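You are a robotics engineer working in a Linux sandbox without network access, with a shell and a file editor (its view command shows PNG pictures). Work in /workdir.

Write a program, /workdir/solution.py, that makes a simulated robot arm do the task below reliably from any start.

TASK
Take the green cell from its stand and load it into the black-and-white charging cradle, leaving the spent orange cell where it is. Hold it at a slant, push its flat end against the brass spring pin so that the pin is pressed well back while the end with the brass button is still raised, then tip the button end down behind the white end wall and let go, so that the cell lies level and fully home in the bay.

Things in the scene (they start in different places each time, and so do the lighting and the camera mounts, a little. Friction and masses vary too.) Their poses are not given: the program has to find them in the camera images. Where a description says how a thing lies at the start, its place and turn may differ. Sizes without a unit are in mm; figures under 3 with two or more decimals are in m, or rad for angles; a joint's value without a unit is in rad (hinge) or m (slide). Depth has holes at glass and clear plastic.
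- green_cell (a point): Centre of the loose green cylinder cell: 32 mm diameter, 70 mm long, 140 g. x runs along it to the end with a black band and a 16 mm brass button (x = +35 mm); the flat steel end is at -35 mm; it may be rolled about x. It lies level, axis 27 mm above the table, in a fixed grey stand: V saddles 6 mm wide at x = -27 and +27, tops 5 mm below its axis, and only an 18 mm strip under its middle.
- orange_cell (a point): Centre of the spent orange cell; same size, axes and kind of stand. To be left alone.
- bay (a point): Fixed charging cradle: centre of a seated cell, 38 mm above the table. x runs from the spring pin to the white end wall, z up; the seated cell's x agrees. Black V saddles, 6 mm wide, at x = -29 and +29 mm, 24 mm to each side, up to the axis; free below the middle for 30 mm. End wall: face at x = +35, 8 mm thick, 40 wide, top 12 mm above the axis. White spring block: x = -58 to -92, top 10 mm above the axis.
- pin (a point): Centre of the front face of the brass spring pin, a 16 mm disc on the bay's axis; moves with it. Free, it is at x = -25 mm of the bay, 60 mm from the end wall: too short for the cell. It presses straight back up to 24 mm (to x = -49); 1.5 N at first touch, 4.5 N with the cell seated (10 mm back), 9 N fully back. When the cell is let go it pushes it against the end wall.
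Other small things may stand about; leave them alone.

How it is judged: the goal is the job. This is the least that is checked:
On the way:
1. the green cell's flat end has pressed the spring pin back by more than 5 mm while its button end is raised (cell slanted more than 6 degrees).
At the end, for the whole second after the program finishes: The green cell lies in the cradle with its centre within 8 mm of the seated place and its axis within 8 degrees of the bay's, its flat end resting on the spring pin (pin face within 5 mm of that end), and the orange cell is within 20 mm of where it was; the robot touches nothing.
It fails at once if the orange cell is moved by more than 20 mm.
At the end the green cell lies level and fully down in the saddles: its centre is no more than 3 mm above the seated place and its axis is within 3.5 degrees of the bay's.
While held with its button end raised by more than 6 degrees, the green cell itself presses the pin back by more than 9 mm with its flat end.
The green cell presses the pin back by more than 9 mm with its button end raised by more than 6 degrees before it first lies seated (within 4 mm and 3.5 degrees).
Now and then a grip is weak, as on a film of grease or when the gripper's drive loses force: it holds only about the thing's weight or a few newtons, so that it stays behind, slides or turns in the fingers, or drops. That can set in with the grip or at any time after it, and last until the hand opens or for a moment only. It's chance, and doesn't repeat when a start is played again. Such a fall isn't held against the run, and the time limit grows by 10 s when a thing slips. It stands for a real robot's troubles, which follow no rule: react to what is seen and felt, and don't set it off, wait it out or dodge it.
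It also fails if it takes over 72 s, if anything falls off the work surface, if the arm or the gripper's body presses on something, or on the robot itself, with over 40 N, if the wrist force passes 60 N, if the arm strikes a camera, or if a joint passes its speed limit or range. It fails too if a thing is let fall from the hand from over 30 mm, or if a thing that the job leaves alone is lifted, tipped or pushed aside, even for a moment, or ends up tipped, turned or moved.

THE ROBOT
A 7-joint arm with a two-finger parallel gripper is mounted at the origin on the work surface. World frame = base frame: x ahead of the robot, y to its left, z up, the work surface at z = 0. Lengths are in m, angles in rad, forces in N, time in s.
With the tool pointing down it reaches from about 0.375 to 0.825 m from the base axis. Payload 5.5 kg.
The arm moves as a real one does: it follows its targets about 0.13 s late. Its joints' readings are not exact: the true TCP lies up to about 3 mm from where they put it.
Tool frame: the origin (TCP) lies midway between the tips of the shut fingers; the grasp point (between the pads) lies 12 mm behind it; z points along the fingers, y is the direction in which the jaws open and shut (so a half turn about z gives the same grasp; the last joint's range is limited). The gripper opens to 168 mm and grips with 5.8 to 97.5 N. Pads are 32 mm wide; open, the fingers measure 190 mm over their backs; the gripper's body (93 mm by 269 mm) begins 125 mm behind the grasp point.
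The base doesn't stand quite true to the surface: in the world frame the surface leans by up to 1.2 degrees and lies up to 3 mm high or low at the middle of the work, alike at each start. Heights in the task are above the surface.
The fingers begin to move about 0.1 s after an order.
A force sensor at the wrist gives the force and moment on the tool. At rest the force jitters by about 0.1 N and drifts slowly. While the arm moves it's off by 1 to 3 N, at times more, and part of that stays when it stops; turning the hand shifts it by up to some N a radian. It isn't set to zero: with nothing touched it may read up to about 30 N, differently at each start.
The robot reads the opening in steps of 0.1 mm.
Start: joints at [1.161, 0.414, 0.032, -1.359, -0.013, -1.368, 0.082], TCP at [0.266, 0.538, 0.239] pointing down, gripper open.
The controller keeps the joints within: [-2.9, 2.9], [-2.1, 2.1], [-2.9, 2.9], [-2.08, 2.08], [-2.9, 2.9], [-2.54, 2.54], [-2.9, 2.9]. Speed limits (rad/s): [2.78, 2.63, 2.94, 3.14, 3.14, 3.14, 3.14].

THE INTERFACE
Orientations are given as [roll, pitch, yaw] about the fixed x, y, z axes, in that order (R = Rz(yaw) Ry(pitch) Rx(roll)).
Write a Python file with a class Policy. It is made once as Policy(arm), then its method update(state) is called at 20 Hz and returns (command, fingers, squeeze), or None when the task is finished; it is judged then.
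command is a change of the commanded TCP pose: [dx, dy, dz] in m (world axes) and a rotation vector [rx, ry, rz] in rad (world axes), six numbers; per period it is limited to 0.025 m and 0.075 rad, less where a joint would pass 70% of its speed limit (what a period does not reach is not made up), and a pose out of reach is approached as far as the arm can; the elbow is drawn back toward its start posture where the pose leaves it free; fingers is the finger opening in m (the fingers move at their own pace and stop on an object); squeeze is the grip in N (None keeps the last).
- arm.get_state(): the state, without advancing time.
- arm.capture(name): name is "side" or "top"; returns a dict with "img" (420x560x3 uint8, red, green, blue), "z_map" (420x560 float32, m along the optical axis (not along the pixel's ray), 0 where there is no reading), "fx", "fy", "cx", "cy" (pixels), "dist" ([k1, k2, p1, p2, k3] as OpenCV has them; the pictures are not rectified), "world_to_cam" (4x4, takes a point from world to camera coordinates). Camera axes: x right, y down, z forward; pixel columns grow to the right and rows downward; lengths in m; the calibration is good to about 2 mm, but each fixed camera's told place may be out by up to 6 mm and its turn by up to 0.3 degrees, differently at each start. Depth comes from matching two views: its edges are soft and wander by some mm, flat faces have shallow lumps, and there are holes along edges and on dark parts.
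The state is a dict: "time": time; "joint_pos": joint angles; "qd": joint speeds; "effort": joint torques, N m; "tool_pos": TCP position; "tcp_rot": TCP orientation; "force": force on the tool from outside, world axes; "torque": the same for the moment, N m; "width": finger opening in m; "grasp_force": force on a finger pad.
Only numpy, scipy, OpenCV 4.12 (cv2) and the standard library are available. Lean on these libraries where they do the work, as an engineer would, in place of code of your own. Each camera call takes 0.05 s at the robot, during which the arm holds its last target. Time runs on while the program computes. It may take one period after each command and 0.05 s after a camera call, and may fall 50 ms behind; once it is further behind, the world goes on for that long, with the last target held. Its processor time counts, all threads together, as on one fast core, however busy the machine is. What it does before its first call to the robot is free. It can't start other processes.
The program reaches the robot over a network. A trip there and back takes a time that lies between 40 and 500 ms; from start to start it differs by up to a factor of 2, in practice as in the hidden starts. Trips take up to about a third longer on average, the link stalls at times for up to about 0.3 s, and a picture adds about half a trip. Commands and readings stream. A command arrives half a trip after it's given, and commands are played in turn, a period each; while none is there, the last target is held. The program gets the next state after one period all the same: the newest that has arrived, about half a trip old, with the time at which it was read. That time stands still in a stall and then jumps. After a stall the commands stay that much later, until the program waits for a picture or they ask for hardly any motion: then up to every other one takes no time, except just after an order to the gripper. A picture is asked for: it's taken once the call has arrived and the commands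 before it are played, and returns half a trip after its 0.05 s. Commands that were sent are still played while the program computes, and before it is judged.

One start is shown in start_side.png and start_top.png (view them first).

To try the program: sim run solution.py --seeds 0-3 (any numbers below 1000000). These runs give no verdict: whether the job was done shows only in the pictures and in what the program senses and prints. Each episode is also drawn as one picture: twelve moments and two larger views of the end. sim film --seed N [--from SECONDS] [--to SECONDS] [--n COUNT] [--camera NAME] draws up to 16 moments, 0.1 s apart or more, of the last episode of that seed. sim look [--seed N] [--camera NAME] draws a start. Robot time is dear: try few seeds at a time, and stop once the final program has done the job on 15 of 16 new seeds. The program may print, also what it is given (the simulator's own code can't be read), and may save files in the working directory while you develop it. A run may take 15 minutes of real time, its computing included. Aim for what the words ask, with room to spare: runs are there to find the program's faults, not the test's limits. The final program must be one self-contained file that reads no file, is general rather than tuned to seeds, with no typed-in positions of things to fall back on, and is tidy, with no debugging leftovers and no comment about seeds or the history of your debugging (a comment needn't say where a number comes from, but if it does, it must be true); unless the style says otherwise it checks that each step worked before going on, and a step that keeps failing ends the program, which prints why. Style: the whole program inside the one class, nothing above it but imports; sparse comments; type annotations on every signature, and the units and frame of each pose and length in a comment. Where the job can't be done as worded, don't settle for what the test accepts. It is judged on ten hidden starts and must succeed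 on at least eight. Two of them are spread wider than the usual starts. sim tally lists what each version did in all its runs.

View /workdir/start_side.png

View /workdir/start_top.png

```bash
cd /workdir; ls -la; sim --help; sim run --help; sim film --help; sim look --help; nproc; python3 -V; python3 -c "import matplotlib; print(matplotlib.__version__)"
```

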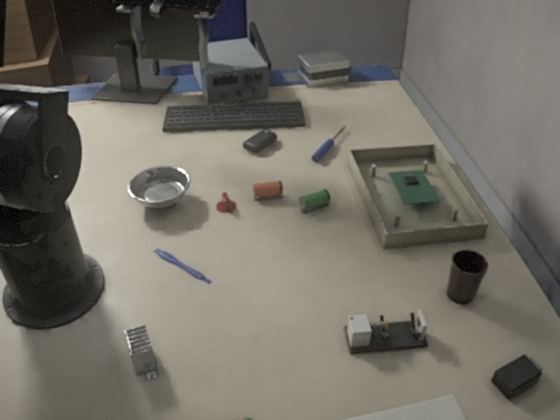

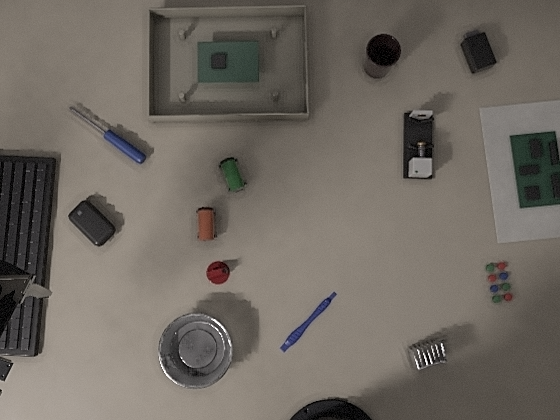

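```text
total 612
drwxr-xr-x  3 agent agent   4096 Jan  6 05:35 .
drwxr-xr-x 23 root  root    4096 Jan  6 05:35 ..
drwxr-xr-x  2 agent agent   4096 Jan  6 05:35 pics
-rw-r--r--  1 agent agent 291002 Jan  1  1970 start_side.png
-rw-r--r--  1 agent agent 318756 Jan  1  1970 start_top.png
usage: sim [-h] {run,look,film,tally} ...

positional arguments:
  {run,look,film,tally}

options:
  -h, --help            show this help message and exit
usage: sim run [-h] [--seeds SEEDS] [--film] program

positional arguments:
  program

options:
  -h, --help     show this help message and exit
  --seeds SEEDS
  --film
usage: sim film [-h] [--seed SEED] [--from START] [--to STOP] [--n N]
                [--camera CAMERA]

options:
  -h, --help       show this help message and exit
  --seed SEED
  --from START
  --to STOP
  --n N
  --camera CAMERA
usage: sim look [-h] [--seed SEED] [--camera CAMERA]

options:
  -h, --help       show this help message and exit
  --seed SEED
  --camera CAMERA
4
Python 3.13.15
Traceback (most recent call last):
  File "<string>", line 1, in <module>
    import matplotlib; print(matplotlib.__version__)
    ^^^^^^^^^^^^^^^^^
ModuleNotFoundError: No module named 'matplotlib'
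```

```bash
cd /workdir; mkdir -p data; cat > grab.py <<'E'
import numpy as np, pickle, time, os
class Policy:
    def __init__(s, arm):
        s.arm=arm; s.n=0
    def update(s, st):
        d={'st':st,'caps':[]}
        for i in range(3):
            for c in ('top','side'):
                d['caps'].append((c,s.arm.capture(c)))
            print(s.arm.get_state()['time'])
        k=len(os.listdir('data'))
        pickle.dump(d,open(f'data/g{k}_{os.getpid()}.pkl','wb'))
        print(k,st)
        return None
E
time sim run grab.py --seeds 0-5; ls -la data pics; sim tally
```

```text
seed 0: ran (3.45 s)
  peaks (forces smoothed over 0.04 s; joint_speed as a share of its limit): {'wrist_N': 0.05, 'joint_speed': 0.0}
  printed:
    0.5917
    1.325
    2.0417
    2 {'time': 0.0, 'joint_pos': array([ 1.16047909,  0.41454439,  0.03218937, -1.35974436, -0.01312413,
           -1.36846596,  0.08154168]), 'qd': array([-0.00185684, -0.0009004 , -0.00164711, -0.0001808 ,  0.00049258,
            0.00260664,  0.0003714 ]), 'effort': array([-1.93888920e-01, -6.89684545e+01, -3.40840171e+00,  3.55917736e+01,
           -1.76321480e+00,  1.12549427e-01,  2.07605799e-02]), 'tool_pos': array([0.26607602, 0.53747224, 0.23801625]), 'tcp_rot': array([-3.14156144e+00,  9.59462644e-04,  1.11105179e+00]), 'force': array([  4.99695234,   9.48713052, -15.88347881]), 'torque': array([ 0.2179495 , -0.28390662, -0.10325049]), 'grasp_force': 0.0, 'width': 0.167688}
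seed 1: ran (3.73 s)
  peaks (forces smoothed over 0.04 s; joint_speed as a share of its limit): {'wrist_N': 0.05, 'joint_speed': 0.0}
  printed:
    0.6167
    1.4667
    2.2917
    1 {'time': 0.0, 'joint_pos': array([ 1.16050589,  0.41456895,  0.03215199, -1.35977103, -0.01311656,
           -1.36839507,  0.08148871]), 'qd': array([-0.00157392, -0.0001819 ,  0.00204408,  0.00149292,  0.00073544,
            0.00113808,  0.00092568]), 'effort': array([-1.90857302e-01, -6.89458964e+01, -3.39755720e+00,  3.56186266e+01,
           -1.74312032e+00,  1.21213324e-01,  2.04073805e-02]), 'tool_pos': array([0.26608221, 0.53748177, 0.23799221]), 'tcp_rot': array([-3.14156658e+00,  9.39791169e-04,  1.11109616e+00]), 'force': array([ 1.38046337, -9.12778624, -4.09802078]), 'torque': array([-0.09224141,  0.03009907, -0.11781408]), 'grasp_force': 0.0, 'width': 0.167688}
seed 2: ran (3.45 s)
  peaks (forces smoothed over 0.04 s; joint_speed as a share of its limit): {'wrist_N': 0.05, 'joint_speed': 0.0}
  printed:
    0.625
    1.3
    2.05
    3 {'time': 0.0, 'joint_pos': array([ 1.16054197,  0.41456987,  0.03216923, -1.35974685, -0.01314572,
           -1.36837357,  0.08150657]), 'qd': array([ 0.00128392,  0.00059003,  0.00111463, -0.00159127,  0.0004966 ,
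            0.0001509 ,  0.00032763]), 'effort': array([-1.94295877e-01, -6.89666022e+01, -3.43127209e+00,  3.55915276e+01,
           -1.75703476e+00,  1.14080415e-01, -3.63958859e-03]), 'tool_pos': array([0.26607462, 0.5375135 , 0.23800225]), 'tcp_rot': array([-3.14158452e+00,  8.93194740e-04,  1.11113571e+00]), 'force': array([ -0.37465534,  -3.40966213, -13.65297461]), 'torque': array([ 0.13943916,  0.17948727, -0.05022742]), 'grasp_force': 0.0, 'width': 0.167688}
seed 3: ran (3.39 s)
  peaks (forces smoothed over 0.04 s; joint_speed as a share of its limit): {'wrist_N': 0.05, 'joint_speed': 0.0}
  printed:
    0.575
    1.2833
    1.9917
    0 {'time': 0.0, 'joint_pos': array([ 1.16051597,  0.41456504,  0.03214246, -1.3597499 , -0.01308049,
           -1.36840919,  0.08151502]), 'qd': array([ 2.74026038e-04,  9.71867655e-04, -4.26613662e-04, -1.14080373e-03,
           -4.40724521e-04, -1.50765553e-03,  7.53319903e-05]), 'effort': array([-1.71393509e-01, -6.89569691e+01, -3.41949475e+00,  3.55709263e+01,
           -1.75762123e+00,  1.27173711e-01,  2.51153557e-02]), 'tool_pos': array([0.2660688 , 0.53749139, 0.2380015 ]), 'tcp_rot': array([-3.14153452e+00,  9.31589324e-04,  1.11106368e+00]), 'force': array([4.50334281, 0.04596538, 0.54570385]), 'torque': array([ 0.00136932, -0.06410787, -0.03483286]), 'grasp_force': 0.0, 'width': 0.167688}
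seed 4: ran (3.85 s)
  peaks (forces smoothed over 0.04 s; joint_speed as a share of its limit): {'wrist_N': 0.05, 'joint_speed': 0.0}
  printed:
    0.75
    1.5083
    2.4333
    5 {'time': 0.0, 'joint_pos': array([ 1.16051221,  0.41457008,  0.03216166, -1.35972841, -0.01311097,
           -1.36841102,  0.08145686]), 'qd': array([-4.81504256e-04, -9.58288669e-04, -9.33018173e-04,  2.75488071e-04,
            3.01296254e-04, -7.18027716e-04,  7.03156989e-05]), 'effort': array([-1.86200505e-01, -6.89848585e+01, -3.42773821e+00,  3.55956645e+01,
           -1.76788320e+00,  1.43777715e-01, -9.10428924e-03]), 'tool_pos': array([0.26607767, 0.53750169, 0.23800797]), 'tcp_rot': array([-3.14155520e+00,  9.14964769e-04,  1.11114151e+00]), 'force': array([-11.28046946,  -1.00176171,  -3.37866946]), 'torque': array([ 0.0188271 ,  0.34226232, -0.11862432]), 'grasp_force': 0.0, 'width': 0.167688}
seed 5: ran (4.2 s)
  peaks (forces smoothed over 0.04 s; joint_speed as a share of its limit): {'wrist_N': 0.05, 'joint_speed': 0.0}
  printed:
    0.9167
    1.8
    2.7583
    4 {'time': 0.0, 'joint_pos': array([ 1.16051799,  0.41454166,  0.03215469, -1.35979077, -0.01310588,
           -1.36844469,  0.08144875]), 'qd': array([-0.00087107, -0.00181413,  0.00054352, -0.00021096,  0.00041207,
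           -0.00277059, -0.0010514 ]), 'effort': array([-1.76791572e-01, -6.89903375e+01, -3.40706334e+00,  3.55605430e+01,
           -1.77195386e+00,  1.08478143e-01,  2.99662058e-02]), 'tool_pos': array([0.26605896, 0.53745983, 0.23799982]), 'tcp_rot': array([-3.14155928e+00,  9.82573580e-04,  1.11114881e+00]), 'force': array([  2.12228914, -11.14105152,  -2.19601701]), 'torque': array([-0.6732543 , -0.21591989,  0.46210366]), 'grasp_force': 0.0, 'width': 0.167688}
6 run
data:
total 57920
drwxr-xr-x 2 agent agent    4096 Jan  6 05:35 .
drwxr-xr-x 4 agent agent    4096 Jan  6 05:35 ..
-rw-r--r-- 1 agent agent 9881559 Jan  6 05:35 g0_879.pkl
-rw-r--r-- 1 agent agent 9881559 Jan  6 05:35 g1_882.pkl
-rw-r--r-- 1 agent agent 9881559 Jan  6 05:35 g2_880.pkl
-rw-r--r-- 1 agent agent 9881559 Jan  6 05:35 g3_881.pkl
-rw-r--r-- 1 agent agent 9881559 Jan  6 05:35 g4_1930.pkl
-rw-r--r-- 1 agent agent 9881559 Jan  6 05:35 g5_1927.pkl

pics:
total 8
drwxr-xr-x 2 agent agent 4096 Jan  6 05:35 .
drwxr-xr-x 4 agent agent 4096 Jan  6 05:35 ..
version 1, grab.py: 6 runs, on seeds 0-5; peak wrist force 0 N, highest fall 0 mm, largest shift of a thing to be left alone 0 mm
The program as it stands hasn't run.

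real	0m10.380s
user	0m0.027s
sys	0m0.000s
```

```bash
cd /workdir; cat > v.py <<'E'
import pickle,glob,numpy as np,cv2
np.set_printoptions(precision=4,suppress=True)
fs=sorted(glob.glob('data/g*.pkl'))
T=[];S=[]
for f in fs:
    d=pickle.load(open(f,'rb'))
    t=d['caps'][0][1]; s=d['caps'][1][1]
    T.append(t['img']);S.append(s['img'])
    if f in fs[:2]:
      for c in (t,s):
        print({k:v for k,v in c.items() if k not in('img','z_map')}); print(np.linalg.inv(c['world_to_cam'])[:3,3])
for n,L in (('T',T),('S',S)):
    cv2.imwrite(f'pics/{n}.png',np.vstack([np.hstack(L[:3]),np.hstack(L[3:])])[...,::-1])
E
python3 v.py
```

View /workdir/pics/T.png

View /workdir/pics/S.png

```text
{'fx': 574.8684794198883, 'fy': 574.8684794198883, 'cx': 281.698654052634, 'cy': 215.14187730171, 'dist': array([0.0032, 0.    , 0.    , 0.    , 0.    ]), 'world_to_cam': array([[ 0.0233, -0.9997,  0.0074,  0.0937],
       [-0.9947, -0.0239, -0.1001,  0.4837],
       [ 0.1002, -0.005 , -0.995 ,  1.1833],
       [ 0.    ,  0.    ,  0.    ,  1.    ]])}
[0.3603 0.1112 1.225 ]
{'fx': 547.5593651890807, 'fy': 547.5593651890807, 'cx': 277.9983088413972, 'cy': 204.3849550217714, 'dist': array([-0.1953,  0.    ,  0.    ,  0.    ,  0.    ]), 'world_to_cam': array([[ 0.9884, -0.152 ,  0.0067, -0.4688],
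       [-0.0928, -0.6367, -0.7655,  0.1513],
       [ 0.1207,  0.7559, -0.6434,  1.0434],
       [ 0.    ,  0.    ,  0.    ,  1.    ]])}
[ 0.3515 -0.7637  0.7903]
{'fx': 574.8684794198883, 'fy': 574.8684794198883, 'cx': 281.698654052634, 'cy': 215.14187730171, 'dist': array([0.0032, 0.    , 0.    , 0.    , 0.    ]), 'world_to_cam': array([[-0.02  , -0.9997,  0.0117,  0.1033],
       [-0.9906,  0.0182, -0.1352,  0.4955],
       [ 0.135 , -0.0143, -0.9907,  1.1639],
       [ 0.    ,  0.    ,  0.    ,  1.    ]])}
[0.3358 0.1109 1.2189]
{'fx': 547.5593651890807, 'fy': 547.5593651890807, 'cx': 277.9983088413972, 'cy': 204.3849550217714, 'dist': array([-0.1953,  0.    ,  0.    ,  0.    ,  0.    ]), 'world_to_cam': array([[ 0.9863, -0.1629, -0.024 , -0.4731],
       [-0.1234, -0.6349, -0.7626,  0.1683],
       [ 0.109 ,  0.7552, -0.6464,  1.063 ],
       [ 0.    ,  0.    ,  0.    ,  1.    ]])}
[ 0.3715 -0.773   0.8041]
```

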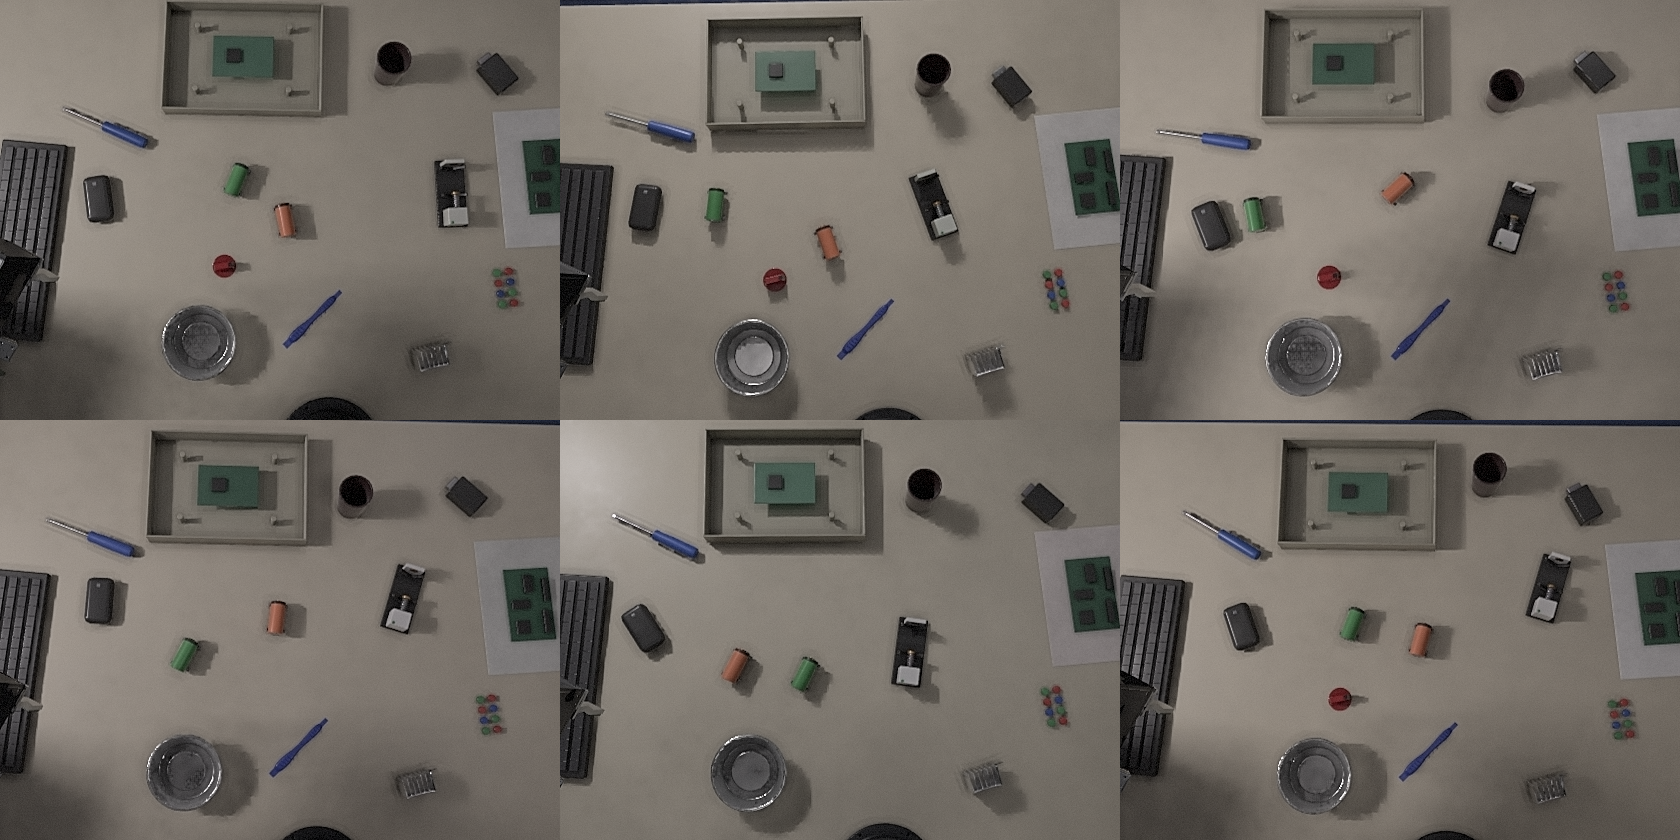

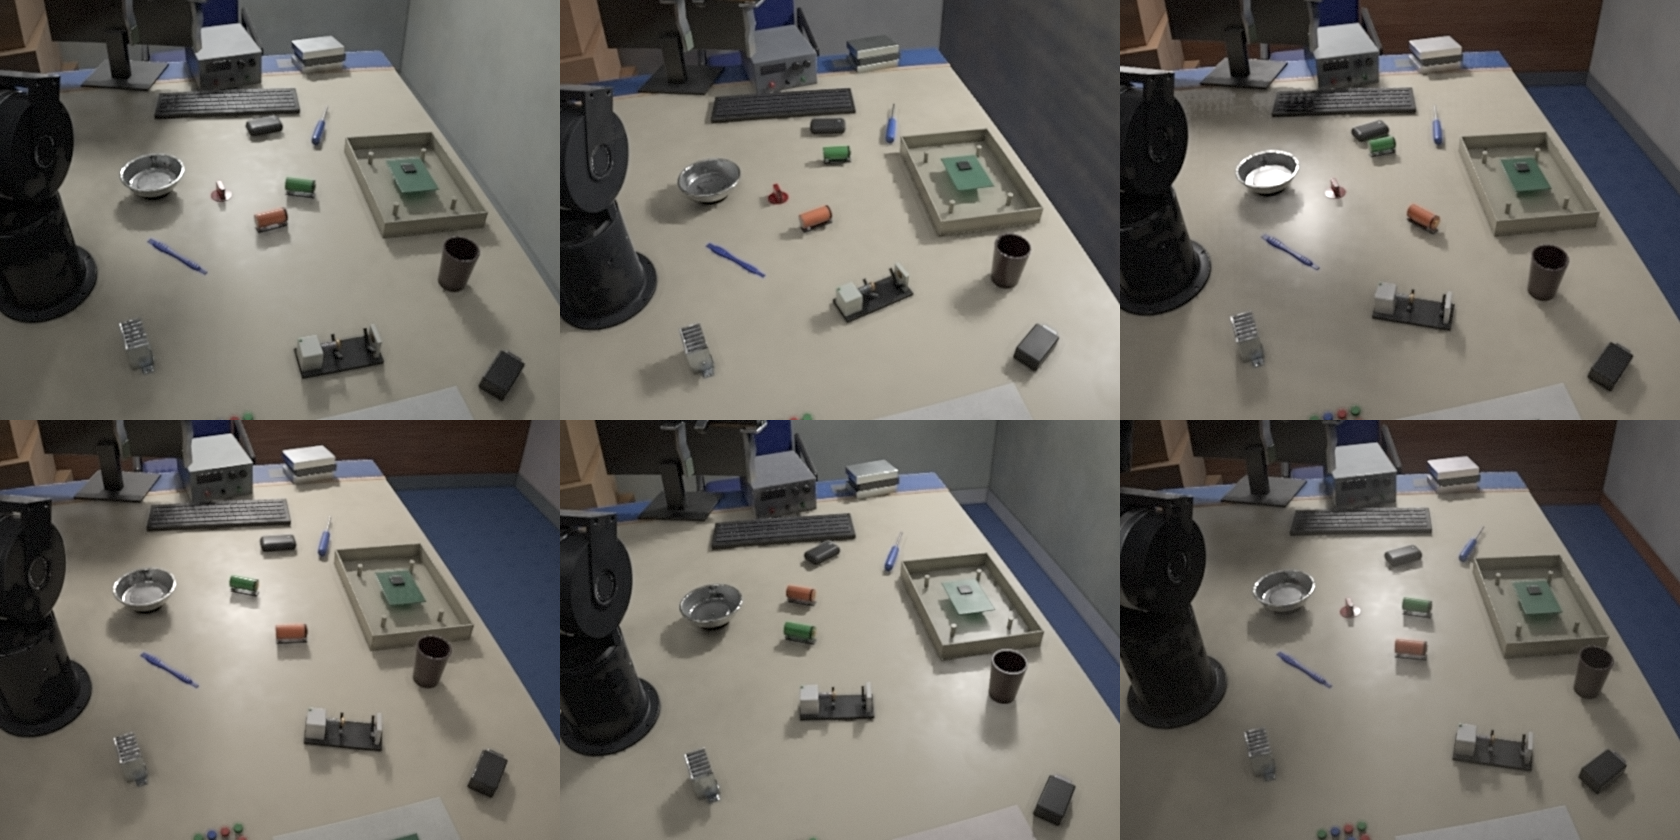

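```bash
cd /workdir; cat > v2.py <<'E'
import pickle,glob,numpy as np,cv2
np.set_printoptions(precision=4,suppress=True)
fs=sorted(glob.glob('data/g*.pkl'))
def cloud(c):
    K=np.array([[c['fx'],0,c['cx']],[0,c['fy'],c['cy']],[0,0,1]])
    v,u=np.mgrid[:420,:560]
    n=cv2.undistortPoints(np.stack([u,v],-1).reshape(-1,1,2).astype(np.float64),K,c['dist']).reshape(420,560,2)
    z=c['z_map'];P=np.dstack([n*z[...,None],z]);T=np.linalg.inv(c['world_to_cam'])
    return P@T[:3,:3].T+T[:3,3]
pos={0:[(452,192),(340,350),(237,180),(300,186)],1:[(374,205),(313,292),(156,205),(276,154)],2:[(393,217),(293,305),(135,214),(262,146)]}
rows=[]
for i in range(3):
    d=pickle.load(open(fs[i],'rb'))
    r=[];r2=[]
    for j,(u,v) in enumerate(pos[i]):
        c=d['caps'][j%2][1];P=cloud(c);h=50 if j<2 else 25
        im=c['img'][v-h:v+h,u-h:u+h,::-1];z=P[v-h:v+h,u-h:u+h,2]
        zz=cv2.applyColorMap(np.clip((z+.01)/.07*255,0,255).astype(np.uint8),cv2.COLORMAP_TURBO);zz[c['z_map'][v-h:v+h,u-h:u+h]==0]=0
        r.append(cv2.resize(im,(400,400),interpolation=cv2.INTER_CUBIC));r2.append(cv2.resize(zz,(400,400),interpolation=cv2.INTER_NEAREST))
    rows+=[np.hstack(r),np.hstack(r2)]
    a=d['caps'][0][1];b=d['caps'][2][1];m=(a['z_map']>0)&(b['z_map']>0)
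    print(np.percentile(abs(a['z_map']-b['z_map'])[m],[50,90]),np.std(a['img'].astype(float)-b['img']))
    for c in (d['caps'][0][1],d['caps'][1][1]):
        P=cloud(c)[c['z_map']>0];P=P[(P[:,0]>.2)&(P[:,0]<.8)&(abs(P[:,1])<.4)]
        m=abs(P[:,2])<.02
        for t in (.01,.006,.004,.004):
            A=np.c_[P[:,0]-.55,P[:,1],np.ones(len(P))];k=np.linalg.lstsq(A[m],P[m,2],rcond=None)[0];e=P[:,2]-A@k;m=abs(e)<t
        print(k,e[m].std())
cv2.imwrite('pics/Z.png',np.vstack(rows[:4]))
E
python3 v2.py
```

View /workdir/pics/Z.png

```text
[0.0024 0.006 ] 3.704833122708402
[-0.0029 -0.0181  0.0022] 0.0019852120854950044
[-0.0027 -0.0203 -0.0069] 0.001698395200605637
[0.0024 0.006 ] 3.477091857126984
[-0.0048 -0.0091 -0.0007] 0.0019956445314554014
[-0.0064 -0.0158 -0.0051] 0.001710399689297251
[0.0024 0.0059] 3.370141448449977
[-0.0041 -0.0142 -0.0015] 0.0019755725408523795
[-0.0076 -0.0126 -0.0033] 0.001699211012958956
```

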